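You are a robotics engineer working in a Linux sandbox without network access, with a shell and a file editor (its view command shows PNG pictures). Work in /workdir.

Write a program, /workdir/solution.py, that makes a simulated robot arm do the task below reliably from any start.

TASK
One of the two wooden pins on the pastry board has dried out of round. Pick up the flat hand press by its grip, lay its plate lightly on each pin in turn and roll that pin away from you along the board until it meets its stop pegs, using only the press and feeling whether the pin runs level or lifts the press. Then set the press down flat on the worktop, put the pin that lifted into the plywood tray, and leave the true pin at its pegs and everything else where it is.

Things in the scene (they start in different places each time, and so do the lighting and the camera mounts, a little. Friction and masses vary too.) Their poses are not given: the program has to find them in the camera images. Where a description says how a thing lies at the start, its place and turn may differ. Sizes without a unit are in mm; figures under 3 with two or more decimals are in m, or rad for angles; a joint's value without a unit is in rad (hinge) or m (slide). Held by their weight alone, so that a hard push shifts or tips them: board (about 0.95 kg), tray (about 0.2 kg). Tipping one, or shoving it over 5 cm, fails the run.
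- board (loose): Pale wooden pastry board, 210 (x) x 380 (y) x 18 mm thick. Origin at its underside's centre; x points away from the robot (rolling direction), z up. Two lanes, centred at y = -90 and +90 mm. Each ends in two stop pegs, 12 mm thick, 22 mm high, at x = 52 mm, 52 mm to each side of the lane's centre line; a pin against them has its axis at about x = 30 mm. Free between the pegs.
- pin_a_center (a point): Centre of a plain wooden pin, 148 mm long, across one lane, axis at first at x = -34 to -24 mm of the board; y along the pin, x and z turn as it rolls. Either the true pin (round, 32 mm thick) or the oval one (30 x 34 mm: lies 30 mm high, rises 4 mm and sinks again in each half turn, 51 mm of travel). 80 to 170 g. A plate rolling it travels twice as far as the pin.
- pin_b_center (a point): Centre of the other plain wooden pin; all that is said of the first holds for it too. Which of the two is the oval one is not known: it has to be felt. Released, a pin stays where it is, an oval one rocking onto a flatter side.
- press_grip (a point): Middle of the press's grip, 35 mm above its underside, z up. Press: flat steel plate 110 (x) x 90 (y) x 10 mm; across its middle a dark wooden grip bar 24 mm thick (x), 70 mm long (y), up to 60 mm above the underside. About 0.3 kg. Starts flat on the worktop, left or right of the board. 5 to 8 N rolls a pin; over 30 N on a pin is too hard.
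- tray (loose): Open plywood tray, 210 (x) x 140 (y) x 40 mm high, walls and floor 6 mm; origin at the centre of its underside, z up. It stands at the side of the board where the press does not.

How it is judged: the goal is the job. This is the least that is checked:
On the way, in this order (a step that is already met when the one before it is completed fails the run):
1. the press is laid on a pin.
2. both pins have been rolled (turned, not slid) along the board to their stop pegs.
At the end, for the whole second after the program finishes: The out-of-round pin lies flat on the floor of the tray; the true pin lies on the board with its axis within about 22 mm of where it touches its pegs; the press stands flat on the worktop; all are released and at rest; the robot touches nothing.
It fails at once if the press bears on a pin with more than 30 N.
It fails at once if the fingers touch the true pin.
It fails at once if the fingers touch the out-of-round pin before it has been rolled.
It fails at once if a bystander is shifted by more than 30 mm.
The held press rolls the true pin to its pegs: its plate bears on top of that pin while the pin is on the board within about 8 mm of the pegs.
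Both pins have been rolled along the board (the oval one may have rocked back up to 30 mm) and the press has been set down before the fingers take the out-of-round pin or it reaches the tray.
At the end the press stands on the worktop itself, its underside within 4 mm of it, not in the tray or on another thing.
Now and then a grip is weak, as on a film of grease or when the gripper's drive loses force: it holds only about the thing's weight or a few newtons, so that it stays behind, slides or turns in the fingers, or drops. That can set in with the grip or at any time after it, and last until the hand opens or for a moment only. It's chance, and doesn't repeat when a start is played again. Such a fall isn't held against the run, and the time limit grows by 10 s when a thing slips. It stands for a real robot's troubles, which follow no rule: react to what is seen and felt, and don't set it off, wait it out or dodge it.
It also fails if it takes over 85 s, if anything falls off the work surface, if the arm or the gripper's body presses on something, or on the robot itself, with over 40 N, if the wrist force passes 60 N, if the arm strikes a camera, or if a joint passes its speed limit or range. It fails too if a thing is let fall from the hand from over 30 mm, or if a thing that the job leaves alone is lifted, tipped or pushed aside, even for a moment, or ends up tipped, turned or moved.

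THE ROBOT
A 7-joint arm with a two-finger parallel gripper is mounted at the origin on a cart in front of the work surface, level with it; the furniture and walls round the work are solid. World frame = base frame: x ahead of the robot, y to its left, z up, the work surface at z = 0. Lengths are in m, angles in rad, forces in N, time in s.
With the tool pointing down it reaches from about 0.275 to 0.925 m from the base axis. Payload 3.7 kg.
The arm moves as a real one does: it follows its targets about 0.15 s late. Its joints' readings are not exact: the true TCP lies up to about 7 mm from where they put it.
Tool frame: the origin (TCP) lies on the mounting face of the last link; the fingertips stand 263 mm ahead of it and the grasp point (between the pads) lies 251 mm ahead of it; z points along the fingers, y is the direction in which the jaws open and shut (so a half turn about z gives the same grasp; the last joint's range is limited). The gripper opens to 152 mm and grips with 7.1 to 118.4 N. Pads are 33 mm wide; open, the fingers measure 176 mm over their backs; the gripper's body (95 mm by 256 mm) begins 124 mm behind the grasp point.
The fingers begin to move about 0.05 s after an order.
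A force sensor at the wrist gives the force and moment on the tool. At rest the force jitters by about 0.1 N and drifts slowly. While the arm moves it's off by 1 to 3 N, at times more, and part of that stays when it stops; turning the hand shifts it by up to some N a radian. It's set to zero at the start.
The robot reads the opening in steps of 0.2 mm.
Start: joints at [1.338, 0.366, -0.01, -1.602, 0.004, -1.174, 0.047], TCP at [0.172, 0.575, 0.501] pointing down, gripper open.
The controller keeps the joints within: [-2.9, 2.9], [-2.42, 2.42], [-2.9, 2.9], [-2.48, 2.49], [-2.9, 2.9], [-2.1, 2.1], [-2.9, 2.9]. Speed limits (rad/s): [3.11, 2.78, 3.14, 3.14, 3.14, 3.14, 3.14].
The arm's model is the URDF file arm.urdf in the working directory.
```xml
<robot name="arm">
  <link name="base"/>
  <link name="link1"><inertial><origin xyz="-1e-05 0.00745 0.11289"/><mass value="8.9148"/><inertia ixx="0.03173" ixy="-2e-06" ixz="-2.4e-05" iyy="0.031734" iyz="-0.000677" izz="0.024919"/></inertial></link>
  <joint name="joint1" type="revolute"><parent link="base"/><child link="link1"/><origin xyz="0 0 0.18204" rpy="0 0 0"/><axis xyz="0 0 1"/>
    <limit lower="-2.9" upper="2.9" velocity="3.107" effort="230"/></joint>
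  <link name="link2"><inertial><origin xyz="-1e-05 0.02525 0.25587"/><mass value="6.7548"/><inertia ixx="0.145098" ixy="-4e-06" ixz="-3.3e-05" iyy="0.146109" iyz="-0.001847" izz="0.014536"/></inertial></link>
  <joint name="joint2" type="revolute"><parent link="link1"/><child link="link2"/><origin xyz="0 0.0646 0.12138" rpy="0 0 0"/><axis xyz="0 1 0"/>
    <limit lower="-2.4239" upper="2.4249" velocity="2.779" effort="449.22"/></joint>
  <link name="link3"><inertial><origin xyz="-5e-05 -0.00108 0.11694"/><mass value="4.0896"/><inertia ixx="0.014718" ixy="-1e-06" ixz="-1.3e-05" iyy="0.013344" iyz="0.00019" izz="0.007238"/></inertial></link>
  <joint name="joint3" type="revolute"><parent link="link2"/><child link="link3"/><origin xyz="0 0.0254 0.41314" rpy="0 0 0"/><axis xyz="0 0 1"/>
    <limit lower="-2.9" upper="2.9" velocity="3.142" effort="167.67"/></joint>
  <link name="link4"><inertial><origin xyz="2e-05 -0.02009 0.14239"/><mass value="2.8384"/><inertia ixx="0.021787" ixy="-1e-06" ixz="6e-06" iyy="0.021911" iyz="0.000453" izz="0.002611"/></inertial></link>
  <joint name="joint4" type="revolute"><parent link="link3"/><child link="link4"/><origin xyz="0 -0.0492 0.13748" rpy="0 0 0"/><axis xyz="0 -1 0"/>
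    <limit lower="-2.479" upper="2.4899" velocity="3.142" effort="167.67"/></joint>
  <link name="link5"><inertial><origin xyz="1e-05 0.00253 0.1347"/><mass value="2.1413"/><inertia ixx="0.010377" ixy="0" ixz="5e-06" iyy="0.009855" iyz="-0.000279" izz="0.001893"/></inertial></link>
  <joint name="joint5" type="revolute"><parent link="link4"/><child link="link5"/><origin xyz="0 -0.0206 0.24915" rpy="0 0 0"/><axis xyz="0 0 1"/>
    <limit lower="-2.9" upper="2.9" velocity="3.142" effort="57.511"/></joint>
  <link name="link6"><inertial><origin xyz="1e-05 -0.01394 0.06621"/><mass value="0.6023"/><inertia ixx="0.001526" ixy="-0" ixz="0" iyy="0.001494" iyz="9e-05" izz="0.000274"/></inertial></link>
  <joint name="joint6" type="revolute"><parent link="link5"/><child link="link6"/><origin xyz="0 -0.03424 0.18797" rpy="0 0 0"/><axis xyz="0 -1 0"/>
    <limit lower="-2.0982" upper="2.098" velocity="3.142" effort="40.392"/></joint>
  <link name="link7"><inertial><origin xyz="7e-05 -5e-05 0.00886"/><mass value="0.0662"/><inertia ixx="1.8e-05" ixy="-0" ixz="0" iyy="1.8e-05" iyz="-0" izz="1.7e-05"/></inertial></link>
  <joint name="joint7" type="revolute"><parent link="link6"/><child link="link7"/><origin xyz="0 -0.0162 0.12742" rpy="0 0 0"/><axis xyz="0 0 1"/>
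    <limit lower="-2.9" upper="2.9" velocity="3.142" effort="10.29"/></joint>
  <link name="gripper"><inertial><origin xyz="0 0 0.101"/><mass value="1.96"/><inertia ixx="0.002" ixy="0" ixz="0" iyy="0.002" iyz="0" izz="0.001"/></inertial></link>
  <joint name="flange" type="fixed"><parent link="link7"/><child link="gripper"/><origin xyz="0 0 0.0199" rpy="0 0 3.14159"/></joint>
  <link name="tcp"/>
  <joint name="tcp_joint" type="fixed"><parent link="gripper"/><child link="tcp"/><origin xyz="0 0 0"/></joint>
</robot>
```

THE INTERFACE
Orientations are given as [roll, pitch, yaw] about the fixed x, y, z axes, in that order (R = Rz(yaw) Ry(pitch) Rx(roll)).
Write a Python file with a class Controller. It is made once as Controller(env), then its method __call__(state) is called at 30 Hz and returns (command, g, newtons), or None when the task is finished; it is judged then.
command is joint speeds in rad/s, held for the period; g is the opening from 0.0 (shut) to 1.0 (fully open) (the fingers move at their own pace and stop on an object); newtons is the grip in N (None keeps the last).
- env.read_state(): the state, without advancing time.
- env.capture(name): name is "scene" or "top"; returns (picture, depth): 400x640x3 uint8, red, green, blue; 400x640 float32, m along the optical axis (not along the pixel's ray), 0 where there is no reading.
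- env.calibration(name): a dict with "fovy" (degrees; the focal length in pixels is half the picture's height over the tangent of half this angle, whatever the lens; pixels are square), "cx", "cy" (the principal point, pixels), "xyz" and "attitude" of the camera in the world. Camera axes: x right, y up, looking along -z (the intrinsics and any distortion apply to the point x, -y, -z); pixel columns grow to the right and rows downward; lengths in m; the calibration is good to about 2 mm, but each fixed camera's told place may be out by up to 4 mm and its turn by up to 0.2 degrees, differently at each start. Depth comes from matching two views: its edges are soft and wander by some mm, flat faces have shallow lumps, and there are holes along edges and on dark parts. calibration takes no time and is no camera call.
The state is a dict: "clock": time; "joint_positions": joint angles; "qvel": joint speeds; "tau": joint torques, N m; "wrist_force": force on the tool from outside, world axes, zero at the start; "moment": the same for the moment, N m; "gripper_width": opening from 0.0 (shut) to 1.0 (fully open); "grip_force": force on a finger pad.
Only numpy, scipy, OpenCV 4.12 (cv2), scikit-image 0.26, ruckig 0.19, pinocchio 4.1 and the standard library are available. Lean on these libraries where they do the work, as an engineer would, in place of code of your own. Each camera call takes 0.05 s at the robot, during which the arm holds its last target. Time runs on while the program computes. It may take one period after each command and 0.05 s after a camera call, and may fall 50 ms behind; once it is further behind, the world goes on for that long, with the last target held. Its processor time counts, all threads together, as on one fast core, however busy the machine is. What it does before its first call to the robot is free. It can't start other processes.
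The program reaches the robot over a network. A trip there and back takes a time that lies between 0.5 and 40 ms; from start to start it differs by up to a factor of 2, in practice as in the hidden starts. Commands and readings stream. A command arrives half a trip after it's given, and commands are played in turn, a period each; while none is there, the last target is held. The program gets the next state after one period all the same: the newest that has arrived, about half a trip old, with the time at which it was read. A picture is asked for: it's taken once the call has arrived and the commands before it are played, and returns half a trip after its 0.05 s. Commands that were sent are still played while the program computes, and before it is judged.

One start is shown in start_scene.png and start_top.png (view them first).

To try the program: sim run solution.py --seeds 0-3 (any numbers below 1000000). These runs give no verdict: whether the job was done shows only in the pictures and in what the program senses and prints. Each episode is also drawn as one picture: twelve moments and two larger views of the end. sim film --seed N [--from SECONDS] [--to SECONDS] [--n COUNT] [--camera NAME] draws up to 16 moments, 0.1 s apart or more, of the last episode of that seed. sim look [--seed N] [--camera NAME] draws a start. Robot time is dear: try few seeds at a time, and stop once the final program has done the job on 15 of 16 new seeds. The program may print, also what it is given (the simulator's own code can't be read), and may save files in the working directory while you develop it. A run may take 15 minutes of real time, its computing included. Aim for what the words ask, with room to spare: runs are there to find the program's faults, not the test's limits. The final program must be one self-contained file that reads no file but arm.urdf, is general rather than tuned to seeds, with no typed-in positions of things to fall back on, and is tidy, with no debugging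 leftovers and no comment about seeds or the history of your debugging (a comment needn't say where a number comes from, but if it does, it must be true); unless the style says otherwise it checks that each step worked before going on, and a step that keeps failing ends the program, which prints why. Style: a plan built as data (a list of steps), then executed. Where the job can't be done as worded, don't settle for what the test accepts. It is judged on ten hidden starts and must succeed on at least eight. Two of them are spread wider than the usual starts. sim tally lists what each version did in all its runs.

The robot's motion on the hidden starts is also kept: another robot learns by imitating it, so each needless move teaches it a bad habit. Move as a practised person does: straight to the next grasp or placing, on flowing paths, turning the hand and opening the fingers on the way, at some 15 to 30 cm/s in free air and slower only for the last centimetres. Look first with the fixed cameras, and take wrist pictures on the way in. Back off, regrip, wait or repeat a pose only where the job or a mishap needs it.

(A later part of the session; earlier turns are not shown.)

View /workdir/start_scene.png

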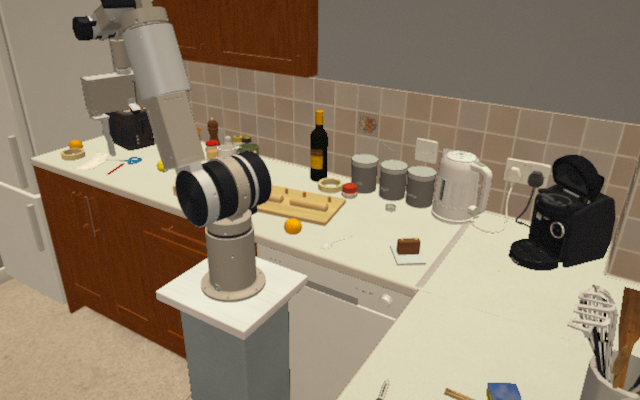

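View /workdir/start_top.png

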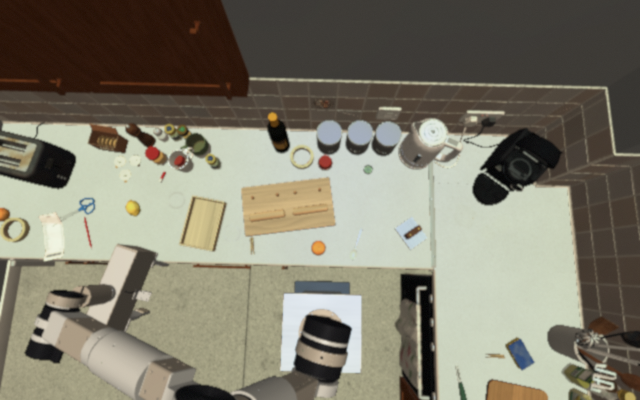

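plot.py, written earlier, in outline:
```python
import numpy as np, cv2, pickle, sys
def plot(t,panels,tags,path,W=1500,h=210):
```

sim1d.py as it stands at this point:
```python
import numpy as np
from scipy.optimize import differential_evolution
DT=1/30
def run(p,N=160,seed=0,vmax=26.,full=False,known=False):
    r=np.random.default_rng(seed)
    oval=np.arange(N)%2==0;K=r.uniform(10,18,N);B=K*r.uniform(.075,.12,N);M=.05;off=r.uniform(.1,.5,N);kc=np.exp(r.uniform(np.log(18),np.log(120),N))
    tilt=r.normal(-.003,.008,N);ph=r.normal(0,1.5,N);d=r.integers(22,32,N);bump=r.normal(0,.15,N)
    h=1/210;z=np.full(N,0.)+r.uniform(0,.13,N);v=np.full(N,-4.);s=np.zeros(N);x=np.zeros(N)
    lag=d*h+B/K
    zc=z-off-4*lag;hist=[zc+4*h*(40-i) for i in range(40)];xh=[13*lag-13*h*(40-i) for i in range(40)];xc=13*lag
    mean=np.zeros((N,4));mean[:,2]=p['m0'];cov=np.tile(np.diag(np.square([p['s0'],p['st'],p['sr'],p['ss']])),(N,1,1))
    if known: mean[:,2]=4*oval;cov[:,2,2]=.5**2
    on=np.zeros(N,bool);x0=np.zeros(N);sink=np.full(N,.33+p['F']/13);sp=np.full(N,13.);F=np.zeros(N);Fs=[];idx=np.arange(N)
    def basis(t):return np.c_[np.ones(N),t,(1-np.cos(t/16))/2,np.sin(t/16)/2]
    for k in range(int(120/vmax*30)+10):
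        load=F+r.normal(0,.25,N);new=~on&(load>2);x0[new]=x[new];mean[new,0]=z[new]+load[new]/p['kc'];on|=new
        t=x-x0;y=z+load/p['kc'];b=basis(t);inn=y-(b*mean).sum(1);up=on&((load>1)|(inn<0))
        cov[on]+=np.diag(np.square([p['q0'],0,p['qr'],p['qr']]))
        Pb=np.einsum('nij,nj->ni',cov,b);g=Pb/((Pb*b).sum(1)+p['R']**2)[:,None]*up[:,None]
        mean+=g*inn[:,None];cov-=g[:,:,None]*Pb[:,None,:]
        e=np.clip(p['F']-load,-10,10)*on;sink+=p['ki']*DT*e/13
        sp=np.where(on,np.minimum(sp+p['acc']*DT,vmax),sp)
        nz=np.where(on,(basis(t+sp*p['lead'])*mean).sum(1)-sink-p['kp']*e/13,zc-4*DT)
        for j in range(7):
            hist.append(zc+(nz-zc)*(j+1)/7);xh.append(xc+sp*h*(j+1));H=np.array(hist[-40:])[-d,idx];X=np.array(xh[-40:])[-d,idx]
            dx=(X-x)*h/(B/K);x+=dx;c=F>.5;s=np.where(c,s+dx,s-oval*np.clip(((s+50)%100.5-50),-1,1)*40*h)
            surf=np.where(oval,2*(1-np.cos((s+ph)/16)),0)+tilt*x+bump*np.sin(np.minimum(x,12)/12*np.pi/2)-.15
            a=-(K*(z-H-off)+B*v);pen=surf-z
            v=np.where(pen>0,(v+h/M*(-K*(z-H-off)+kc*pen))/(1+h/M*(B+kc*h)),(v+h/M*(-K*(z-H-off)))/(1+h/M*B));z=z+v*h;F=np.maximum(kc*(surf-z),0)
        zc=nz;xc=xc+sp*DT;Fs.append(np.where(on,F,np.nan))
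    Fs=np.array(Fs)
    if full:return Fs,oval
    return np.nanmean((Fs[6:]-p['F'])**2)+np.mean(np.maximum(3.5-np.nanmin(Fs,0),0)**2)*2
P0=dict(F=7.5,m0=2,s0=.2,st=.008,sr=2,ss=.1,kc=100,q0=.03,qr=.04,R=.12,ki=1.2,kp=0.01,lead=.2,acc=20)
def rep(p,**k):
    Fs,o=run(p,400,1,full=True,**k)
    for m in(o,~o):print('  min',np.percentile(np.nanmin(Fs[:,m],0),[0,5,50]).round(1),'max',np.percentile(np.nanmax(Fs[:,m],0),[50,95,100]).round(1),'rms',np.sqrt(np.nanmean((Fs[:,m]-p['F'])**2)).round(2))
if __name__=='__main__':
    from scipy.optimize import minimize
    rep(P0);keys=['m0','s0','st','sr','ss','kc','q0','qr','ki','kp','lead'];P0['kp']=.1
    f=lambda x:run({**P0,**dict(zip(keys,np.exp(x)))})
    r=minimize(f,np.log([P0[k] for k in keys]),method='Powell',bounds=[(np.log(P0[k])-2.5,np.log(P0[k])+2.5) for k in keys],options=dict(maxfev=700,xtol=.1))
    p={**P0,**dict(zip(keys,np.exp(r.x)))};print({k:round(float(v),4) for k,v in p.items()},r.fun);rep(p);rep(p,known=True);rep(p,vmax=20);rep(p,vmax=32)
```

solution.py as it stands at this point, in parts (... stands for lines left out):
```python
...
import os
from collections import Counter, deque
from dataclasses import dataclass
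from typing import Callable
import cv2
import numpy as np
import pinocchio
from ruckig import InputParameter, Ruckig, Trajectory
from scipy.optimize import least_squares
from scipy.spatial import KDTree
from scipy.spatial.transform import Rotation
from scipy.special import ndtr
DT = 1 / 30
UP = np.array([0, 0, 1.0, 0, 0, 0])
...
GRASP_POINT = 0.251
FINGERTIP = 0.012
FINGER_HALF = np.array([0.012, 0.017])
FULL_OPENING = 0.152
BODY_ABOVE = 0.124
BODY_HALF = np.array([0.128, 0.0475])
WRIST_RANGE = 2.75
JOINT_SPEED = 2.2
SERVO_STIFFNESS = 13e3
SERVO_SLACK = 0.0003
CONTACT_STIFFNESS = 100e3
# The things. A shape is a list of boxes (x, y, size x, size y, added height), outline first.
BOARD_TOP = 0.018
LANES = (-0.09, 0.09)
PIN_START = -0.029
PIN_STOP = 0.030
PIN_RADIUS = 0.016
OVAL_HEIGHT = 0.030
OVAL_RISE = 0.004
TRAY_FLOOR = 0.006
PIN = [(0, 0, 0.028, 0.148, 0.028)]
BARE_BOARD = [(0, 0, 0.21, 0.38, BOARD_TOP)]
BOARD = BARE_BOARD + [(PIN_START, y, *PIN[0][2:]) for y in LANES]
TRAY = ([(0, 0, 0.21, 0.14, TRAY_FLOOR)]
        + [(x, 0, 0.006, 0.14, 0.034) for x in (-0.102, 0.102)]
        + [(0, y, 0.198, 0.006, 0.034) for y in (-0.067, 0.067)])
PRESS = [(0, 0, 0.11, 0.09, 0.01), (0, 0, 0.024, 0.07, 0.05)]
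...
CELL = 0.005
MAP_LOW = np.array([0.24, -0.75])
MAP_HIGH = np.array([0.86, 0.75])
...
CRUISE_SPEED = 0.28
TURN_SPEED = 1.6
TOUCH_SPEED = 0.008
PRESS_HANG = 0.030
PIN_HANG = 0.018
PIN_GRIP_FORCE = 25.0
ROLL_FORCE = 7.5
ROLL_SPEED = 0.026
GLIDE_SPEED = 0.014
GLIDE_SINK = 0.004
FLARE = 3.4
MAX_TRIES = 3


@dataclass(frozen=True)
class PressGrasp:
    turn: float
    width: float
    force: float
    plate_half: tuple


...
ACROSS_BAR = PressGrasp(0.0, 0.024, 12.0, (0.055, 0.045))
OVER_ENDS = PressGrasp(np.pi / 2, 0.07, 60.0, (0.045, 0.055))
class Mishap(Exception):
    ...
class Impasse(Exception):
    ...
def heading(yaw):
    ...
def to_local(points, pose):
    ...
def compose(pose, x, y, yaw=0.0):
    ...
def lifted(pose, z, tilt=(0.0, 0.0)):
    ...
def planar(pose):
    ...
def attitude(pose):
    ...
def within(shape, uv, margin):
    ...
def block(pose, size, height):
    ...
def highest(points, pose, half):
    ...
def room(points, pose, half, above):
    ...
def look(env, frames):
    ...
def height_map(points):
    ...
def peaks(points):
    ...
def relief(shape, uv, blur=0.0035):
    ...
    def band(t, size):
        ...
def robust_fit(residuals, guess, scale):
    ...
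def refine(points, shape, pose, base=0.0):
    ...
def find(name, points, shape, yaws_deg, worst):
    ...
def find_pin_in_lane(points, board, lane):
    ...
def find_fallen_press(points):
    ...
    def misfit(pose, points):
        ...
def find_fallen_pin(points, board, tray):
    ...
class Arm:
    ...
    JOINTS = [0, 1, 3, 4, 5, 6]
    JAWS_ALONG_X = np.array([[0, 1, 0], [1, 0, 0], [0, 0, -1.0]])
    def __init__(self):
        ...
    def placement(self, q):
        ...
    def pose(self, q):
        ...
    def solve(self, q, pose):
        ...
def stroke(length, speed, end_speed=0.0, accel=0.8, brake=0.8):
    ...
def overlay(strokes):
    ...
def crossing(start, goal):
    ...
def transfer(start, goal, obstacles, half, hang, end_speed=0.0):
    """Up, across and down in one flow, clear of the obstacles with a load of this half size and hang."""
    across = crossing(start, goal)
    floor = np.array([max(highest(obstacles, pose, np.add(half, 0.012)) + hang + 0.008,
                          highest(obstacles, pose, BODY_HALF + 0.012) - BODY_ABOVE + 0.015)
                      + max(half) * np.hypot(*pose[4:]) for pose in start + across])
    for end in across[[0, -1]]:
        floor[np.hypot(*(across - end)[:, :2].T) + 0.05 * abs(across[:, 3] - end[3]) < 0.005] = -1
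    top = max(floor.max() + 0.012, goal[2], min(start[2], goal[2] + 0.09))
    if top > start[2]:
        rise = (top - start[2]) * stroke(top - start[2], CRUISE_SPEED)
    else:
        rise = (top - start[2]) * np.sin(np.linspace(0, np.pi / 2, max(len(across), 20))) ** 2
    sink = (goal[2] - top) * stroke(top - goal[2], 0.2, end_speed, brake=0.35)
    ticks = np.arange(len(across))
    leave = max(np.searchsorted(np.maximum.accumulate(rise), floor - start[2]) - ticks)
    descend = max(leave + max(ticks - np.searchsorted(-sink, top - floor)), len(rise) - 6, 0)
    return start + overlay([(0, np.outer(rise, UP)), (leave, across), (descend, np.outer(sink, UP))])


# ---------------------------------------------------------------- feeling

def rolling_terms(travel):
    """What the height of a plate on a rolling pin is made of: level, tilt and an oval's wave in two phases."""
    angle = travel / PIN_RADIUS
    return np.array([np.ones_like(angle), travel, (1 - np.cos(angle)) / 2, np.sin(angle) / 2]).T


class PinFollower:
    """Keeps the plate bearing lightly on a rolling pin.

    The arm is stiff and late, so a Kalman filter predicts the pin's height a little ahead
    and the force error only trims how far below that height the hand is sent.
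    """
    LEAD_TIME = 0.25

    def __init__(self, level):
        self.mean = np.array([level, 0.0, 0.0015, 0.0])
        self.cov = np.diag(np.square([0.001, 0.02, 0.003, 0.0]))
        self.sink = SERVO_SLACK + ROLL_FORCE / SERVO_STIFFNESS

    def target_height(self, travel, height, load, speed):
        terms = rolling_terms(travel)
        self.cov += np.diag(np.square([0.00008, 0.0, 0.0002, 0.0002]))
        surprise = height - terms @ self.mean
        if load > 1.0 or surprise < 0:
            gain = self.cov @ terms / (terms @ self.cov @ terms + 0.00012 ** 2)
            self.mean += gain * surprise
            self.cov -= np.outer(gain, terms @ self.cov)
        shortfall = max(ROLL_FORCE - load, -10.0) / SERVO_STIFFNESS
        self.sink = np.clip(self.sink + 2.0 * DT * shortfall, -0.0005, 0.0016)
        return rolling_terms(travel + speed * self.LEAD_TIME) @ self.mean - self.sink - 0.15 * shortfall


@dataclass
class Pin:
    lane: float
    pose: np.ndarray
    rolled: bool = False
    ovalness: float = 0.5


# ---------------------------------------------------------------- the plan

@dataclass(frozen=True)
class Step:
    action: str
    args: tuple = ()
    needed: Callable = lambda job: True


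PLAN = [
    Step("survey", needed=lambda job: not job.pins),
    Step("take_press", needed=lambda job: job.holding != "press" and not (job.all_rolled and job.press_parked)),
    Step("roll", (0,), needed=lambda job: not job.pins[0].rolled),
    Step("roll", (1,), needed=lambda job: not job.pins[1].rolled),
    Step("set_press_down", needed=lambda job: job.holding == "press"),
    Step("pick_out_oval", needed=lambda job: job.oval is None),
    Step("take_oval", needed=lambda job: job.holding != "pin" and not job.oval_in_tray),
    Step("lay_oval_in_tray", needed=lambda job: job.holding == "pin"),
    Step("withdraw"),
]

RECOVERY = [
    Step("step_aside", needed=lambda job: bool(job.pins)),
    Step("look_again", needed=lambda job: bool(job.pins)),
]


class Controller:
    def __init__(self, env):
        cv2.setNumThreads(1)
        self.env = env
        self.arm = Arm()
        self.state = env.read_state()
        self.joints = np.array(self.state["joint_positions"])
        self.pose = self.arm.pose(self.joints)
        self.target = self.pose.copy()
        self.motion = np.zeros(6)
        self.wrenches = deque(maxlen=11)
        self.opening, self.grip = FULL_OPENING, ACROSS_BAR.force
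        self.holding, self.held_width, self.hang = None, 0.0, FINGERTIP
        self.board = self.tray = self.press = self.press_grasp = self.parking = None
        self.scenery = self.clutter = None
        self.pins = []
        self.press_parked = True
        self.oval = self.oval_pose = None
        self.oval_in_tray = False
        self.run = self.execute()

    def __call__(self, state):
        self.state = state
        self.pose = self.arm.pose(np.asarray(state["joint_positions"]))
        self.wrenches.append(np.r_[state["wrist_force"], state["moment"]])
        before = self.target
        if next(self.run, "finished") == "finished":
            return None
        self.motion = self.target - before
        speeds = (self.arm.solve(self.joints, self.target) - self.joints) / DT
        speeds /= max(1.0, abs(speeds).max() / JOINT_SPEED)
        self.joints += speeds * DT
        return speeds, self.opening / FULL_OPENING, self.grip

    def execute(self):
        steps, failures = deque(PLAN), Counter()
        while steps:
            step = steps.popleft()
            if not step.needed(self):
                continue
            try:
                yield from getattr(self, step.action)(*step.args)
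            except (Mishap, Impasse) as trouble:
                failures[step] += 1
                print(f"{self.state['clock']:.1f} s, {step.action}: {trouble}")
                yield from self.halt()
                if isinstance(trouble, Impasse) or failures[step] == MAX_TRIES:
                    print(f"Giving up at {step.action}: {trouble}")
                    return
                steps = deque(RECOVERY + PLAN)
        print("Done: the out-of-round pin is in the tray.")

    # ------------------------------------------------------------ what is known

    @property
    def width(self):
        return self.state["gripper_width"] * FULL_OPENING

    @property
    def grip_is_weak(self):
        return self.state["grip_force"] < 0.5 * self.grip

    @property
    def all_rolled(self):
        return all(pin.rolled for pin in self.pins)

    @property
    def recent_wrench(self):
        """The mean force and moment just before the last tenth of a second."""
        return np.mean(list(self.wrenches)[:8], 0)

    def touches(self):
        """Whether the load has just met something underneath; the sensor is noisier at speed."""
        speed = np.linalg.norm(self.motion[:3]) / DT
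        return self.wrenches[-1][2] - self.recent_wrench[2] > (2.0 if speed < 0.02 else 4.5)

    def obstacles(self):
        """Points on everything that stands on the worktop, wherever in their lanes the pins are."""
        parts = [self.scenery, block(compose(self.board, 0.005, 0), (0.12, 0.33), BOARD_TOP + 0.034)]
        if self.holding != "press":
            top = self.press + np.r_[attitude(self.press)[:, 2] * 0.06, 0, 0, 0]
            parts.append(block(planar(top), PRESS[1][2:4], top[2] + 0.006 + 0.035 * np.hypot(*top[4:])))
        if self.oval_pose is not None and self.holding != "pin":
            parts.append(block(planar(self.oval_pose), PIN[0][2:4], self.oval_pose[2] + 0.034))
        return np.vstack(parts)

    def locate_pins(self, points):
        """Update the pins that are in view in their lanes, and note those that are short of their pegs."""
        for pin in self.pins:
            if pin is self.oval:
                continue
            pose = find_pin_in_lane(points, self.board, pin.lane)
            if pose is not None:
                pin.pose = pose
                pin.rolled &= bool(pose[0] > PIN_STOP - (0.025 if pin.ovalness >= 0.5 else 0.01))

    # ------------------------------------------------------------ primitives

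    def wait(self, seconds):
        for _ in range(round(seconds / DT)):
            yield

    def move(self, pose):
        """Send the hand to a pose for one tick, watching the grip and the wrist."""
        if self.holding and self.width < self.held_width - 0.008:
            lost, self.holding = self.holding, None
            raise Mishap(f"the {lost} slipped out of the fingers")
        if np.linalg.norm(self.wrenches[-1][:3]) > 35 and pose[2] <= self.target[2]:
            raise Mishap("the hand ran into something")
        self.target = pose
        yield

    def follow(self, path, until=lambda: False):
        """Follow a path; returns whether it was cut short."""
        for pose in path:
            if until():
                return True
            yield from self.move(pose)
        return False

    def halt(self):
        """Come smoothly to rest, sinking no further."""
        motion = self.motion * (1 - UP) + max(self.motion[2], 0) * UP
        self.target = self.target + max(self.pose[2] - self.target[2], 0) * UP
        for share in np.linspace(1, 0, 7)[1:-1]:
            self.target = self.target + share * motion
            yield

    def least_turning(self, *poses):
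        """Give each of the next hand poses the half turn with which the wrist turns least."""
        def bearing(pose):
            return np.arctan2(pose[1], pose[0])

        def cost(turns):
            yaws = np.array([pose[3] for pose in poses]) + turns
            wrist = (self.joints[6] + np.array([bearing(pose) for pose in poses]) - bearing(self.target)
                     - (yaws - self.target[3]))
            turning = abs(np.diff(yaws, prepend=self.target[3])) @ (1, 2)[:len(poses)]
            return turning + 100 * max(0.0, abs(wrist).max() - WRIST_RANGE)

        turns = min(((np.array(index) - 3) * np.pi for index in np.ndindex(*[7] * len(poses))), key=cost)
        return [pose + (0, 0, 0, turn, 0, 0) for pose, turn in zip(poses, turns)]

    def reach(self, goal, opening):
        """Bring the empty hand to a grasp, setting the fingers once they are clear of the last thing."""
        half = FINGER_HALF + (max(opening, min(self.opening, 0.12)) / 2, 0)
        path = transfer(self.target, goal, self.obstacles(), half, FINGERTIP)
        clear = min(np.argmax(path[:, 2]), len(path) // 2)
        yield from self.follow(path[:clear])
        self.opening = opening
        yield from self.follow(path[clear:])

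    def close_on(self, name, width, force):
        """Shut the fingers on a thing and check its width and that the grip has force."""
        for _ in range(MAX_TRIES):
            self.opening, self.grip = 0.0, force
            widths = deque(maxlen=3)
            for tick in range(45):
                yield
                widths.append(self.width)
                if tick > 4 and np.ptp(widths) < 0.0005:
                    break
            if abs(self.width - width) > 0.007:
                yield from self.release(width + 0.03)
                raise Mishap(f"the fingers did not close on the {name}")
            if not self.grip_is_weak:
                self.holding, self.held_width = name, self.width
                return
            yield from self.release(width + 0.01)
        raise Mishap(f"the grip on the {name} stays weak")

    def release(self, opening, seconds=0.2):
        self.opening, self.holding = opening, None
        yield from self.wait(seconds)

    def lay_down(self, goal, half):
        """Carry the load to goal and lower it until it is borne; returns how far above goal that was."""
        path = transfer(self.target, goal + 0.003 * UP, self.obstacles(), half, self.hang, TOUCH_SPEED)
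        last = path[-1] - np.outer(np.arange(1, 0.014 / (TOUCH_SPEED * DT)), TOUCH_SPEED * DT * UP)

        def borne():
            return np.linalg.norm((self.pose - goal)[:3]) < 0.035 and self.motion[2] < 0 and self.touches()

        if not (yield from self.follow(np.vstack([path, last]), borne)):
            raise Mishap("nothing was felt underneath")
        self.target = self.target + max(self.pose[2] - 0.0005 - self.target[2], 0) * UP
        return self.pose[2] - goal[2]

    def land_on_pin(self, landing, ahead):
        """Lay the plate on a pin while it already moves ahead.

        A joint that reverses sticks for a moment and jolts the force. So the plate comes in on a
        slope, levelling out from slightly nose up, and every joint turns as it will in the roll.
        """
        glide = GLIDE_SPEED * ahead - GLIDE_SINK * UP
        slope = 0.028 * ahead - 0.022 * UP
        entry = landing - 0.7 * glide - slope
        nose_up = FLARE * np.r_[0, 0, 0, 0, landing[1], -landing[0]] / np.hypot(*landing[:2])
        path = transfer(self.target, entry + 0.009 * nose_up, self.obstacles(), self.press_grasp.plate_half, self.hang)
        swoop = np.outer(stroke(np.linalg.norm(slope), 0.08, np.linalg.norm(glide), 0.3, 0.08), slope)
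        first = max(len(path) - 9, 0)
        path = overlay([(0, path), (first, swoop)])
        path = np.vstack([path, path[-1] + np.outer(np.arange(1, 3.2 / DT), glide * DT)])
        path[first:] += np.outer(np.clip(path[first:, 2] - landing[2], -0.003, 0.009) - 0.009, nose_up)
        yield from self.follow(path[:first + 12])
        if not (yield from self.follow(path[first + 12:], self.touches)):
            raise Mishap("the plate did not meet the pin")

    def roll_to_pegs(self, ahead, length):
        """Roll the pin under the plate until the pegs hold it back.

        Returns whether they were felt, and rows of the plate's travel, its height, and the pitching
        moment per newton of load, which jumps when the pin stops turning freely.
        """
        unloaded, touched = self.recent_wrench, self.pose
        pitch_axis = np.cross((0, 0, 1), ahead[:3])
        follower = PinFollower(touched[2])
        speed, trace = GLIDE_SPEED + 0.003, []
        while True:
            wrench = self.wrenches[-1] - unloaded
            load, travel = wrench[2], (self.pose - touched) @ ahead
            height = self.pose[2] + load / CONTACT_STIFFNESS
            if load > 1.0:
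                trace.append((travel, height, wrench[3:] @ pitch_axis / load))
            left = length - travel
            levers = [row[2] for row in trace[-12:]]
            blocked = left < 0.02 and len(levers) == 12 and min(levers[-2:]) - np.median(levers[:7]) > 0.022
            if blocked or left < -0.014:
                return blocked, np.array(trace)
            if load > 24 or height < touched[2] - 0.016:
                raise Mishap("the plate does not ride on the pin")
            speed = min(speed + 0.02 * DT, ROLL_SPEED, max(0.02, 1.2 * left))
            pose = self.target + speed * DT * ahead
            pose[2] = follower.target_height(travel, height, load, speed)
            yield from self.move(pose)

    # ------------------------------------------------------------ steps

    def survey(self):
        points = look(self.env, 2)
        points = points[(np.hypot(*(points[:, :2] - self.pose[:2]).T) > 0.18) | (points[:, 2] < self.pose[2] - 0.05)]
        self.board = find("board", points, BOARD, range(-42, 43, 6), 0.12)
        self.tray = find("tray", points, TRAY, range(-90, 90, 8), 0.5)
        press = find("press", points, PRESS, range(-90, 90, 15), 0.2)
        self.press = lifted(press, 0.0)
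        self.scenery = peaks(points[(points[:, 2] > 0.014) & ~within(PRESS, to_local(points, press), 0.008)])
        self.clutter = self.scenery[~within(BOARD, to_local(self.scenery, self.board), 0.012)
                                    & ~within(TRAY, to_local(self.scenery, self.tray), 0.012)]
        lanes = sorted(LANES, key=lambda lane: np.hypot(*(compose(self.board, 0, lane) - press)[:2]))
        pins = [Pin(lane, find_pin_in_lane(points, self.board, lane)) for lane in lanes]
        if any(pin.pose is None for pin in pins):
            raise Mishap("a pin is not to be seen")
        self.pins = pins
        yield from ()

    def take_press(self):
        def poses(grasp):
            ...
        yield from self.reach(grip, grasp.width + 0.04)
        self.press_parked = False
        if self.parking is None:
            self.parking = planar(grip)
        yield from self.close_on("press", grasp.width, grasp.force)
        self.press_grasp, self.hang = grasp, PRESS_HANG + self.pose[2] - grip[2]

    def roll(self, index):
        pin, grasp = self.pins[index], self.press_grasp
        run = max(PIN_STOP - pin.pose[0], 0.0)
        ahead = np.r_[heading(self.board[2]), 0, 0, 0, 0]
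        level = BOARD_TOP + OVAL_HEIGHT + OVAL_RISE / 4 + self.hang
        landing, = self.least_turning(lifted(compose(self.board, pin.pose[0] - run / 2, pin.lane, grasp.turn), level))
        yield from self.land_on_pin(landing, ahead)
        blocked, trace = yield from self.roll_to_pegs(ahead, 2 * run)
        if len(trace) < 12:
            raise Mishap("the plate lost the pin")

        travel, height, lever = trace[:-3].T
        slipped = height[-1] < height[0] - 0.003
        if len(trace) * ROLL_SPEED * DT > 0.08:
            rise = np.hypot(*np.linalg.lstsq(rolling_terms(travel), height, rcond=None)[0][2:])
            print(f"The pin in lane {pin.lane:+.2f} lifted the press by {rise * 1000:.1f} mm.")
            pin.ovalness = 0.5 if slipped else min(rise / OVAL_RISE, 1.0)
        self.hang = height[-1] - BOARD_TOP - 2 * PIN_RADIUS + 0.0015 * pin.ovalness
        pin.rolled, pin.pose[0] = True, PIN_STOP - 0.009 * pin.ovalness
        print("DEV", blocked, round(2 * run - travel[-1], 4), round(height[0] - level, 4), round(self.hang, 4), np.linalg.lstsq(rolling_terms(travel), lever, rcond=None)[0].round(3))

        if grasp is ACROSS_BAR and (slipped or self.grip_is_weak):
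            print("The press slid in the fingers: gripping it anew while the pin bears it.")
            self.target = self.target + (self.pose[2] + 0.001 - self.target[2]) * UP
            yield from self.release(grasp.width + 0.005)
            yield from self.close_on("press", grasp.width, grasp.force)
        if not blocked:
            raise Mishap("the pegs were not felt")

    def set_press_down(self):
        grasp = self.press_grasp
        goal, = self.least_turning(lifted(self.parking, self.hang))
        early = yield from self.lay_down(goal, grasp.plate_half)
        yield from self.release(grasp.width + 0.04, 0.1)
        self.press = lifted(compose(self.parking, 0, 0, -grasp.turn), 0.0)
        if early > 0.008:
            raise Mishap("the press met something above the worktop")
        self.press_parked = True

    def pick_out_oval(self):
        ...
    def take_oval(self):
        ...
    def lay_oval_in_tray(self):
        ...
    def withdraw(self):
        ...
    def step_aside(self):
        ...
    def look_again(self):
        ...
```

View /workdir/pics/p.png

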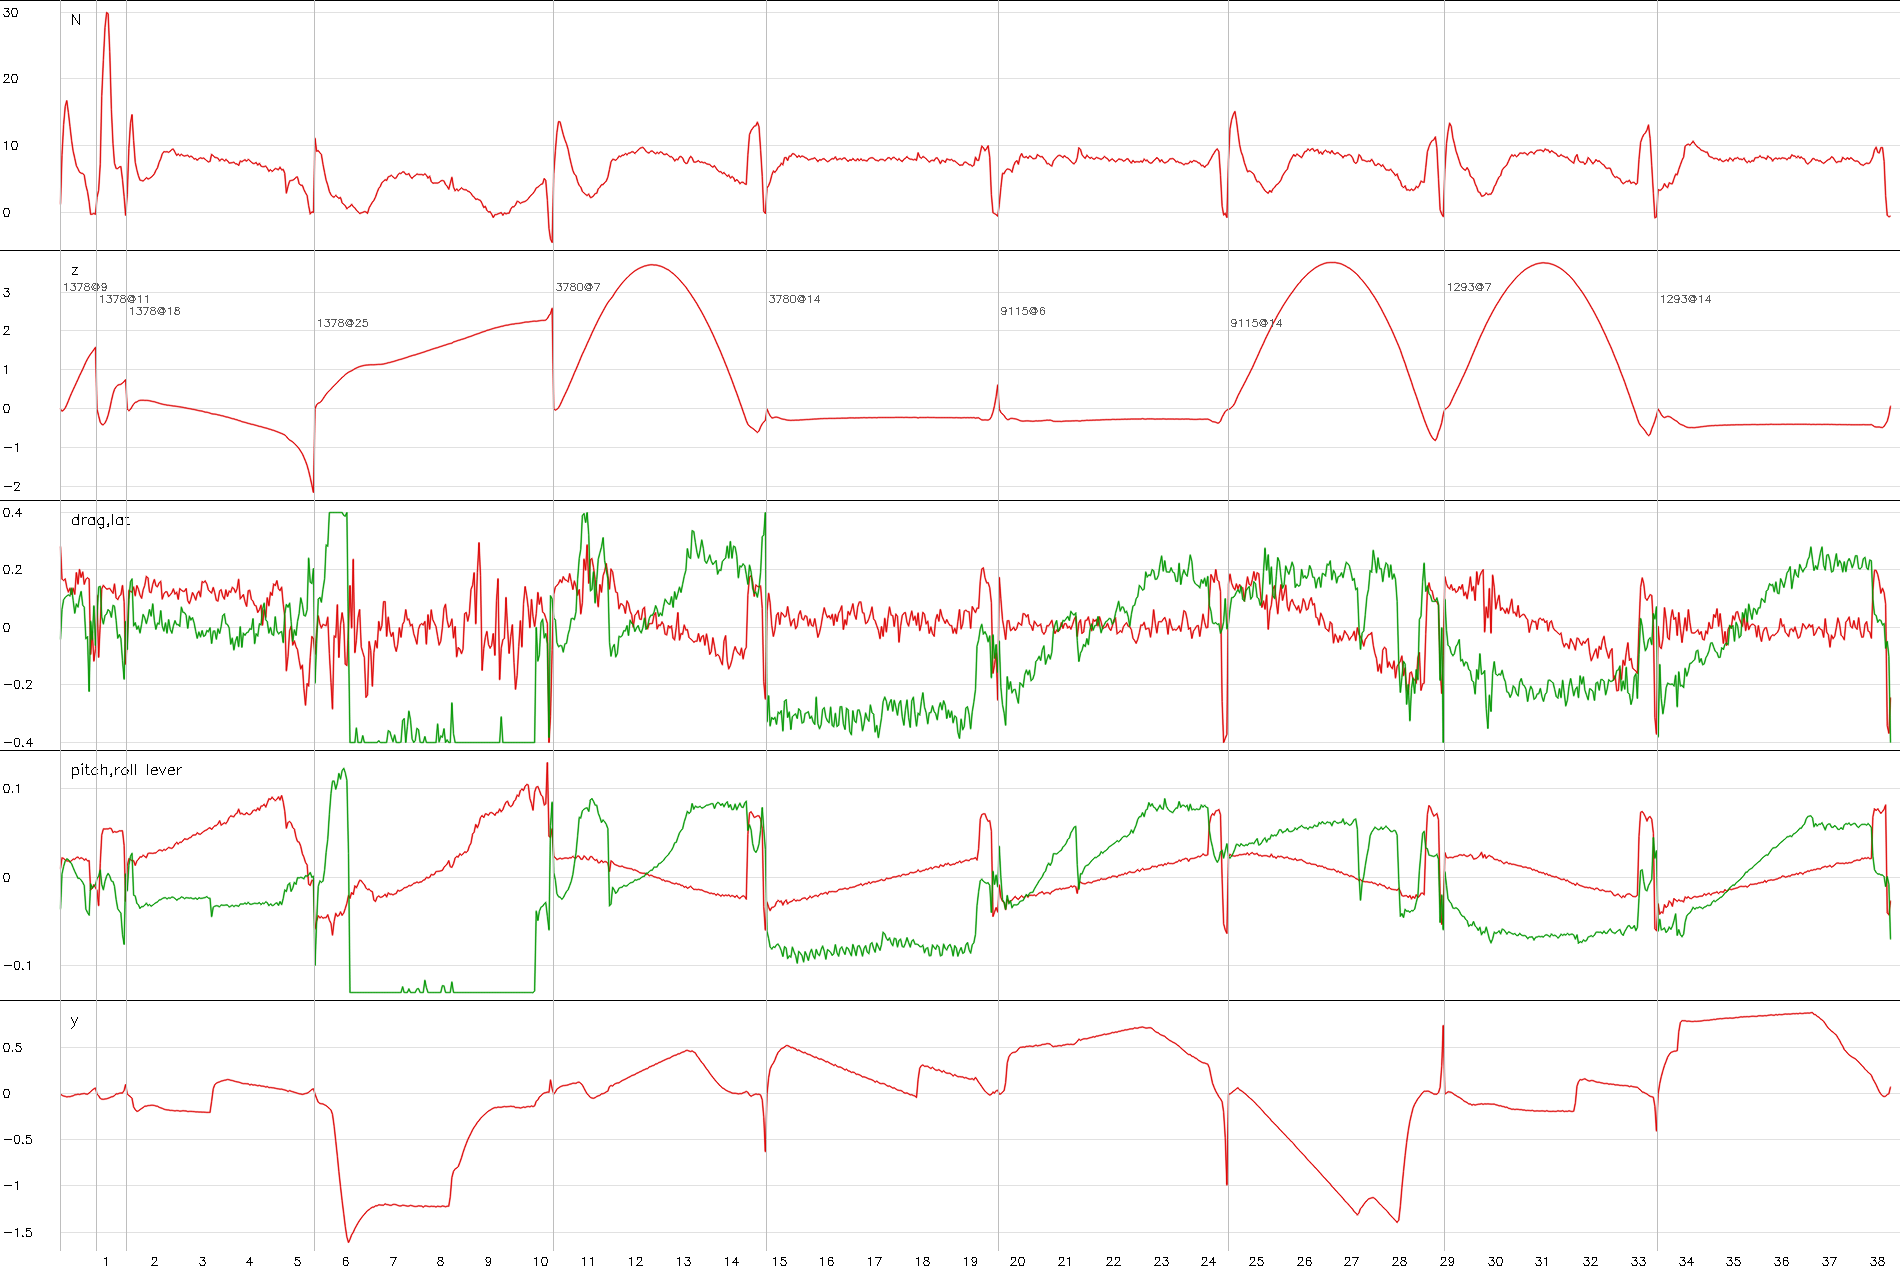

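```bash
cd /workdir; python3 - <<'E'
s=open('sim1d.py').read()
s=s.replace("def basis(t):return np.c_[np.ones(N),t,(1-np.cos(t/16))/2,np.sin(t/16)/2]","""def g_(t):
        u=np.maximum(t,0)*np.pi/102.2;return abs(np.sin(u+.04*np.sin(2*u)))
    def basis(t):return np.c_[np.ones(N),t,g_(t+p['ph']),np.zeros(N)]""")
s=s.replace("np.where(oval,2*(1-np.cos((s+ph)/16)),0)","np.where(oval,4*g_(s*(1+ph/100))-.4*np.clip((s-100)/3,0,1),0)")
s=s.replace("s-oval*np.clip(((s+50)%100.5-50),-1,1)*40*h","s-oval*np.clip(((s+51)%102.2-51),-1,1)*40*h")
s=s.replace("p['q0'],0,p['qr'],p['qr']","p['q0'],p['qt'],p['qr'],0").replace("int(120/vmax*30)+10","int(120/vmax*30)+25")
s=s.replace("sp=np.where(on,np.minimum(sp+p['acc']*DT,vmax),sp)","sp=np.where(on,np.minimum(np.minimum(sp+p['acc']*DT,vmax),np.maximum(16,1.2*(108-t))),sp)")
s=s.replace("-sink-p['kp']*e/13,zc-4*DT)","-sink-p['kp']*e/13,zc-4*DT);nz=np.maximum(nz,zc-4.5*DT)")
s=s[:s.index("P0=dict")]+'''P0=dict(F=7.5,m0=2,s0=.5,st=.015,sr=2,ss=.0,kc=100,q0=.05,qr=.03,qt=.001,R=.12,ki=1.5,kp=0.15,lead=.22,acc=15,ph=1.)
'''+s[s.index("def rep"):].replace("['m0','s0','st','sr','ss','kc','q0','qr','ki','kp','lead'];P0['kp']=.1","['m0','s0','st','sr','kc','q0','qr','qt','ki','kp','lead','ph']")
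open('sim1d.py','w').write(s)
E
time OMP_NUM_THREADS=1 python3 sim1d.py
```

```text
  min [0. 0. 1.] max [13.4 18.4 21.7] rms 2.12
  min [0.  1.1 4.1] max [ 9.6 13.7 16.9] rms 0.86
{'F': 7.5, 'm0': 0.5169, 's0': 5.7362, 'st': 0.0083, 'sr': 2.0256, 'ss': 0.0, 'kc': 123.26, 'q0': 0.0044, 'qr': 0.0083, 'qt': 0.0001, 'R': 0.12, 'ki': 3.9529, 'kp': 0.2706, 'lead': 0.1261, 'acc': 15.0, 'ph': 0.3569} 2.5590866767891005
  min [0.4 1.4 4. ] max [14.3 18.7 22. ] rms 1.98
  min [0.7 2.7 5.3] max [10.  13.9 17. ] rms 0.66
  min [0.4 1.4 4. ] max [14.1 18.6 21.5] rms 1.86
  min [1.6 3.  5.3] max [ 9.9 14.  17. ] rms 0.64
  min [0.6 1.3 3.6] max [14.1 18.7 22. ] rms 1.72
  min [0.7 2.7 5.3] max [10.  13.9 17. ] rms 0.58
  min [0.3 1.5 4.4] max [14.5 18.9 22. ] rms 2.19
  min [0.7 2.7 5.3] max [10.  13.9 17. ] rms 0.73

real	1m3.997s
user	1m3.703s
sys	0m0.071s
```

```bash
cd /workdir; python3 - <<'E'
s=open('sim1d.py').read()
s=s.replace("v=np.full(N,-4.)","v=np.full(N,-3.)").replace("zc=z-off-4*lag;hist=[zc+4*h","zc=z-off-3*lag;hist=[zc+3*h").replace("zc-4*DT)","zc-3*DT)").replace("np.clip(p['F']-load,-10,10)","np.clip(p['F']-load,-p['cl'],10)").replace("ph=1.)","ph=1.,cl=3.)").replace("'lead','ph']","'lead','cl']").replace("-4.5*DT","-5*DT")
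s=s.replace("return np.nanmean((Fs[6:]-p['F'])**2)+np.mean(np.maximum(3.5-np.nanmin(Fs,0),0)**2)*2","return .3*np.nanmean((Fs[6:]-p['F'])**2)+np.mean(np.maximum(5-np.nanmin(Fs[4:],0),0)**2)+.05*np.mean(np.maximum(np.nanmax(Fs,0)-13,0)**2)")
s=s.replace("np.nanmin(Fs[:,m],0)","np.nanmin(Fs[4:,m],0)")
s+='''    from plot import plot
    Fs,o=run(p,400,1,full=True);t=np.arange(len(Fs))/30;Fs=np.nan_to_num(Fs)
    plot(t,[('oval',np.percentile(Fs[:,o],[2,50,98],axis=1).T),('true',np.percentile(Fs[:,~o],[2,50,98],axis=1).T)],['']*len(t),'pics/p.png',W=900)
'''
open('sim1d.py','w').write(s)
E
OMP_NUM_THREADS=1 python3 sim1d.py
```

View /workdir/pics/p.png

```text
  min [0. 0. 1.] max [12.5 16.6 18.9] rms 2.11
  min [0.  2.1 4.2] max [ 8.5 10.9 14.2] rms 0.81
{'F': 7.5, 'm0': 2.2614, 's0': 5.895, 'st': 0.0071, 'sr': 22.8234, 'ss': 0.0, 'kc': 86.6625, 'q0': 0.0071, 'qr': 0.024, 'qt': 0.0001, 'R': 0.12, 'ki': 4.2928, 'kp': 0.0707, 'lead': 0.0827, 'acc': 15.0, 'ph': 1.0, 'cl': 8.148} 2.00801782705881
  min [0.8 1.3 4.4] max [14.1 18.3 21.6] rms 2.15
  min [2.8 3.6 5.3] max [ 9.1 11.8 14.2] rms 0.65
  min [0.8 1.3 4.5] max [13.8 18.3 21.6] rms 2.08
  min [3.  3.6 5.4] max [ 8.9 11.6 14.2] rms 0.59
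  min [0.6 1.1 3.7] max [14.  17.6 20.4] rms 1.85
  min [2.8 3.6 5.3] max [ 9.1 11.8 14.2] rms 0.57
  min [0.5 1.5 4.8] max [14.1 18.7 21.9] rms 2.37
  min [2.8 3.6 5.3] max [ 9.1 11.8 14.2] rms 0.71
```

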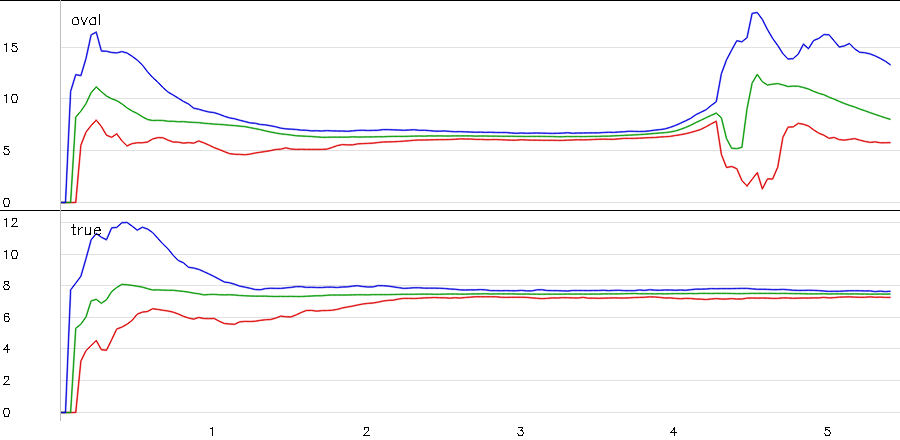

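```bash
cd /workdir; OMP_NUM_THREADS=1 python3 - <<'E'
from sim1d import *
for ch in (dict(),dict(lead=.1),dict(q0=.01),dict(ki=2.2,q0=.01,lead=.12),dict(ki=4,q0=.01,lead=.12),dict(q0=.015,lead=.12,ph=0),dict(q0=.015,lead=.12,ph=-1)):
    p={**P0,**dict(m0=2,s0=3,st=.008,sr=6,kc=100,q0=.02,qr=.02,qt=0,ki=3,kp=.1,lead=.14,cl=8),**ch};print(ch,run(p));rep(p)
E
```

```text
{} 4.144039073920786
  min [0.  0.3 3.7] max [13.4 17.3 20.5] rms 2.16
  min [1.9 3.3 5. ] max [ 9.1 11.4 14.2] rms 0.7
{'lead': 0.1} 2.5559918076766985
  min [0.3 1.  4.1] max [14.1 17.9 20.9] rms 2.41
  min [2.3 3.4 5.2] max [ 8.9 11.5 14.2] rms 0.66
{'q0': 0.01} 4.099074597172031
  min [0.  0.2 3.7] max [13.1 17.3 20.2] rms 2.08
  min [1.9 3.3 5. ] max [ 9.1 11.4 14.2] rms 0.71
{'ki': 2.2, 'q0': 0.01, 'lead': 0.12} 3.39041245028981
  min [0.  0.4 3.8] max [13.3 17.3 19.8] rms 2.38
  min [2.  3.3 5. ] max [ 8.8 11.3 14.2] rms 0.71
{'ki': 4, 'q0': 0.01, 'lead': 0.12} 2.652496342293126
  min [0.  0.4 4.1] max [13.3 16.8 20.2] rms 1.98
  min [2.3 3.3 5.2] max [ 9.2 11.5 14.2] rms 0.69
{'q0': 0.015, 'lead': 0.12, 'ph': 0} 2.343446340584156
  min [0.8 1.8 4.1] max [14.2 19.  22.7] rms 2.22
  min [2.1 3.3 5.1] max [ 9.  11.4 14.2] rms 0.69
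{'q0': 0.015, 'lead': 0.12, 'ph': -1} 2.654903971711419
  min [1.4 2.1 4.2] max [16.1 20.5 23.8] rms 2.43
  min [2.3 3.3 5.1] max [ 9.  11.8 14.2] rms 0.7
```

```bash
cd /workdir; cat > ed.py <<'E'
class Ed:
    def __init__(s,f='solution.py'): s.f=f; s.s=open(f).read()
    def sub(s,a,b,new):
        i=s.s.index(a);j=s.s.index(b,i+1) if b else len(s.s);s.s=s.s[:i]+new+s.s[j:]
    def rep(s,a,b):
        assert s.s.count(a)==1,(a,s.s.count(a));s.s=s.s.replace(a,b)
    def save(s): open(s.f,'w').write(s.s)
E
python3 - <<'E'
from ed import Ed
e=Ed()
e.rep('OVAL_RISE = 0.004\n','OVAL_RISE = 0.004\nHALF_TURN = 0.102\n')
e.rep('GLIDE_SPEED = 0.014\nGLIDE_SINK = 0.004\n','GLIDE_SPEED = 0.013\nGLIDE_SINK = 0.0026\nNOSE_UP = 0.06\n')
e.rep('len(rise) - 6, 0)','len(rise) - 6 if top > start[2] else 0, 0)')
e.sub('def rolling_terms','@dataclass\nclass Pin','''def rolling_terms(travel):
    """What the height of a plate on a rolling pin is made of: a level, a tilt and an oval's humps."""
    angle = np.pi * np.maximum(travel + 0.001, 0) / HALF_TURN
    return np.array([np.ones_like(angle), travel, abs(np.sin(angle + 0.04 * np.sin(2 * angle)))]).T


class PinFollower:
    """Keeps the plate bearing lightly on a rolling pin.

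    The arm is stiff and late, so a Kalman filter predicts the pin's height a little ahead
    and the force error only trims how far below that height the hand is sent.
    """
    LEAD_TIME = 0.13

    def __init__(self, travel, height):
        self.origin = travel
        self.mean = np.array([height, 0.0, OVAL_RISE / 2])
        self.cov = np.diag(np.square([0.003, 0.008, 0.006]))
        self.sink = SERVO_SLACK + ROLL_FORCE / SERVO_STIFFNESS

    def target_height(self, travel, height, load, speed):
        terms = rolling_terms(travel - self.origin)
        self.cov += np.diag(np.square([0.000015, 0.0, 0.00002]))
        surprise = height - terms @ self.mean
        if load > 1.0 or surprise < 0:
            gain = self.cov @ terms / (terms @ self.cov @ terms + 0.00012 ** 2)
            self.mean += gain * surprise
            self.cov -= np.outer(gain, terms @ self.cov)
        shortfall = max(ROLL_FORCE - load, -8.0) / SERVO_STIFFNESS
        self.sink = np.clip(self.sink + 3.3 * DT * shortfall, -0.002, 0.002)
        ahead = travel - self.origin + speed * self.LEAD_TIME
        return rolling_terms(ahead) @ self.mean - self.sink - 0.1 * shortfall


class Trace:
    """What is felt in one roll, against the plate's travel.

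    The height is that of the hand less the plate's slope. The lever is the pitching moment per
    newton of load: it grows by half the travel over a round pin, by all of it where the plate
    slides, and jumps when the pegs hold the pin back.
    """

    def __init__(self):
        self.travel, self.height, self.lever = [], [], []

    def add(self, travel, height, lever):
        self.travel.append(travel)
        self.height.append(height)
        self.lever.append(lever)

    @property
    def lifted(self):
        return max(self.height) - self.height[0] > OVAL_RISE * 0.65

    @property
    def sank(self):
        return self.height[-1] < self.height[0] - 0.003

    def rise(self):
        return np.linalg.lstsq(rolling_terms(np.array(self.travel)), self.height, rcond=None)[0][2]

    def blocked(self):
        return len(self.lever) >= 12 and min(self.lever[-2:]) - np.median(self.lever[-12:-5]) > 0.018

    def sliding(self, free_lever):
        return (len(self.lever) >= 30 and np.median(self.lever[-5:]) > free_lever + 0.04
                and np.polyfit(self.travel[-21:], self.lever[-21:], 1)[0] > 0.7)


''')
e.rep('''        speed = np.linalg.norm(self.motion[:3]) / DT
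        return self.wrenches[-1][2] - self.recent_wrench[2] > (2.0 if speed < 0.02 else 4.5)
''','''        return self.wrenches[-1][2] - self.recent_wrench[2] > min(1.6 + 45 * self.speed, 6.0)
''')
e.rep('''        self.pose = self.arm.pose(np.asarray(state["joint_positions"]))
''','''        pose = self.arm.pose(np.asarray(state["joint_positions"]))
        self.pose, self.speed = pose, np.linalg.norm((pose - self.pose)[:3]) / DT
''')
e.rep('self.motion = np.zeros(6)','self.motion, self.speed = np.zeros(6), 0.0')
e.rep('< 0.035 and self.motion','< 0.028 and self.motion')
e.sub('    def land_on_pin','    # ------------------------------------------------------------ steps','''    def land_on_pin(self, landing, ahead):
        """Lay the plate on a pin while it already moves ahead.

        A joint that reverses sticks for a moment and jolts the force. So the plate comes in on a
        slope, lowering its nose as it sinks, and every joint turns as it will in the roll.
        """
        glide = GLIDE_SPEED * ahead - GLIDE_SINK * UP
        slope = 0.028 * ahead - 0.022 * UP
        entry = landing - 0.75 * glide - slope
        flare = FLARE * np.r_[0, 0, 0, 0, landing[1], -landing[0]] / np.hypot(*landing[:2])
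        path = transfer(self.target, entry + 0.007 * flare, self.obstacles(), self.press_grasp.plate_half, self.hang)
        swoop = np.outer(stroke(np.linalg.norm(slope), 0.08, np.linalg.norm(glide), 0.3, 0.08), slope)
        first = max(len(path) - 12, 0)
        path = overlay([(0, path), (first, swoop)])
        path = np.vstack([path, path[-1] + np.outer(np.arange(1, 3.6 / DT), glide * DT)])
        path[first:] += np.outer(np.clip(path[first:, 2] - landing[2], -0.003, 0.007) - 0.007, flare)
        yield from self.follow(path[:first + 12])
        if not (yield from self.follow(path[first + 12:], self.touches)):
            raise Mishap("the plate did not meet the pin")

    def roll_to_pegs(self, ahead, pin_ahead, length, nose_up, trace):
        """Roll the pin that is pin_ahead of the plate's middle to its pegs; returns whether it got there.

        A round pin is felt to meet them. The drag of an oval that climbs its second hump is like
        that of the pegs, so it is rolled for the measured length, checked by the humps it makes.
        """
        unloaded, touched = self.recent_wrench, self.pose
        pitch_axis = np.cross((0, 0, 1), ahead[:3])
        speed, airborne, follower = GLIDE_SPEED + 0.002, 0, None
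        while True:
            wrench = self.wrenches[-1] - unloaded
            load, travel = wrench[2], (self.pose - touched) @ ahead
            wedge = nose_up * (pin_ahead - travel / 2)
            height = self.pose[2] + load / CONTACT_STIFFNESS + wedge
            if load > 1.0 or follower is None:
                if follower is None or airborne > 3:
                    follower = PinFollower(travel, height)
                airborne = 0
                trace.add(travel, height, wrench[3:] @ pitch_axis / max(load, 1.0))
            else:
                airborne += 1

            left = length - travel
            over_hump = trace.lifted and trace.travel[-1] > HALF_TURN * 0.6
            if over_hump and left < -0.002 or not over_hump and left < 0.02 and trace.blocked():
                return True
            if left < -0.012:
                return False
            if airborne > (45 if over_hump else 6) or load > 24 or height < trace.height[0] - 0.016:
                raise Mishap("the plate does not ride on the pin")
            if left > 0.03 and trace.sliding(travel / 2 - pin_ahead):
                raise Mishap("the plate slides over the pin")

            slow_for = HALF_TURN - travel if over_hump else left - 0.005
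            speed = min(speed + 0.015 * DT, ROLL_SPEED, max(0.016, 0.008 + 1.2 * slow_for))
            pose = self.target + speed * DT * ahead
            if airborne > 3:
                pose[2] -= GLIDE_SINK * DT
            else:
                wanted = follower.target_height(travel, height, load, speed) - wedge
                pose[2] = max(wanted, pose[2] - 0.005 * DT)
            yield from self.move(pose)

''')
e.sub('    def roll(self','    def set_press_down','''    def roll(self, index):
        """The plate is held nose up: wedged forward, the oval needs less friction to tip off its flat side."""
        pin, grasp = self.pins[index], self.press_grasp
        nose_up = NOSE_UP * (1 + pin.tries / 2)
        pin.tries += 1
        run = max(PIN_STOP - pin.pose[0], 0.0)
        ahead = np.r_[heading(self.board[2]), 0, 0, 0, 0]
        level = BOARD_TOP + OVAL_HEIGHT + OVAL_RISE / 4 + self.hang - nose_up * run / 2
        above = compose(self.board, pin.pose[0] - run / 2 - 0.003, pin.lane, grasp.turn)
        landing, = self.least_turning(lifted(above, level, nose_up * heading(self.board[2] - np.pi / 2)))
        yield from self.land_on_pin(landing, ahead)
        trace = Trace()
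        pin_ahead = (lifted(compose(self.board, *pin.pose), 0.0) - self.pose) @ ahead
        arrived = yield from self.roll_to_pegs(ahead, pin_ahead, 2 * run, nose_up, trace)

        if trace.travel[-1] > 0.08 and not trace.sank:
            print(f"The pin in lane {pin.lane:+.2f} lifted the press by {trace.rise() * 1000:.1f} mm.")
            pin.ovalness = np.clip(trace.rise() / OVAL_RISE, 0, 1)
        pin.rolled, pin.pose[0] = True, PIN_STOP - 0.009 * pin.ovalness
        print("DEV", arrived, "left", round(2 * run - trace.travel[-1], 4), "top", round(trace.height[0] - self.hang, 4), round(trace.height[-1] - self.hang, 4), "ahead", round(pin_ahead, 4))
        self.hang += trace.height[-1 if trace.sank else 0] - self.hang - (BOARD_TOP + 0.032 - 0.002 * pin.ovalness)

        if grasp is ACROSS_BAR and (trace.sank or self.grip_is_weak):
            print("The grip on the press is weak: gripping it anew while the pin bears it.")
            self.target = self.target + (self.pose[2] + 0.001 - self.target[2]) * UP
            yield from self.release(grasp.width + 0.005)
            yield from self.close_on("press", grasp.width, grasp.force)
        if not arrived:
            raise Mishap("the pegs were not felt")

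''')
e.rep('self.hang += trace.height[-1 if trace.sank else 0] - self.hang - (BOARD_TOP + 0.032 - 0.002 * pin.ovalness)','self.hang = trace.height[-1 if trace.sank else 0] - (BOARD_TOP + 2 * PIN_RADIUS - OVAL_RISE / 2 * pin.ovalness)')
e.rep('    ovalness: float = 0.5\n','    ovalness: float = 0.5\n    tries: int = 0\n')
e.save()
E
cat > clutch.py <<'E'

_B2=Controller
class Controller(_B2):
    def set_press_down(s):
        g=s.press_grasp
        if g is ACROSS_BAR:
            goal,=s.least_turning(lifted(s.parking,s.hang))
            yield from s.lay_down(goal,g.plate_half); z0=s.pose[2]; o=[]
            for i in range(130):
                s.target=s.target-.004*DT*UP; yield
                o.append((round((s.pose[2])*1e3,1),round(s.wrenches[-1][2]+3,1)))
                if s.wrenches[-1][2]>36: break
            print('CLUTCH',np.array(o)[::6].tolist(),o[-1])
            s.target=s.target+(s.pose[2]+.002-s.target[2])*UP
            yield from s.release(.064); s.press_parked=True
        else: yield from super().set_press_down()
E
cat solution.py wrap.py clutch.py > dev.py; sim run dev.py --seeds 4-5
```

```text
seed 4: ran (36.58 s, 0.49 s of it while the program computed)
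  peaks (forces smoothed over 0.04 s; joint_speed as a share of its limit): {'wrist_N': 41.25, 'joint_speed': 0.29}
  printed:
    LOG 3780
    The pin in lane +0.09 lifted the press by 4.0 mm.
    DEV True left -0.0007 top 0.0485 0.0497 ahead 0.0265
    The pin in lane -0.09 lifted the press by 0.1 mm.
    DEV True left 0.0052 top 0.0495 0.0494 ahead 0.0298
    CLUTCH [[31.6, 8.5], [31.4, 9.1], [31.4, 8.9], [31.4, 10.6], [31.3, 29.1], [31.2, 30.6], [30.7, 28.8], [29.5, 28.6], [28.8, 28.8], [28.1, 28.4], [27.5, 28.8], [26.8, 28.9], [26.1, 28.9], [25.4, 29.1], [24.7, 29.2], [24.1, 29.0], [23.4, 29.0], [22.7, 29.1], [22.0, 29.0], [21.3, 29.2], [20.8, 38.1], [20.8, 38.7]] (np.float64(20.8), np.float64(40.0))
    Done: the out-of-round pin is in the tray.
seed 5: ran (34.86 s, 0.51 s of it while the program computed)
  peaks (forces smoothed over 0.04 s; joint_speed as a share of its limit): {'wrist_N': 16.22, 'joint_speed': 0.6}
  printed:
    LOG 1378
    The pin in lane -0.09 lifted the press by 4.1 mm.
    DEV True left -0.0021 top 0.0487 0.0504 ahead 0.028
    The pin in lane +0.09 lifted the press by 0.1 mm.
    DEV True left -0.0006 top 0.0499 0.0494 ahead 0.0336
    Done: the out-of-round pin is in the tray.
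seed 4 drawn, picture: /workdir/pics/film_20_4.png
seed 5 drawn, picture: /workdir/pics/film_20_5.png
2 run
```

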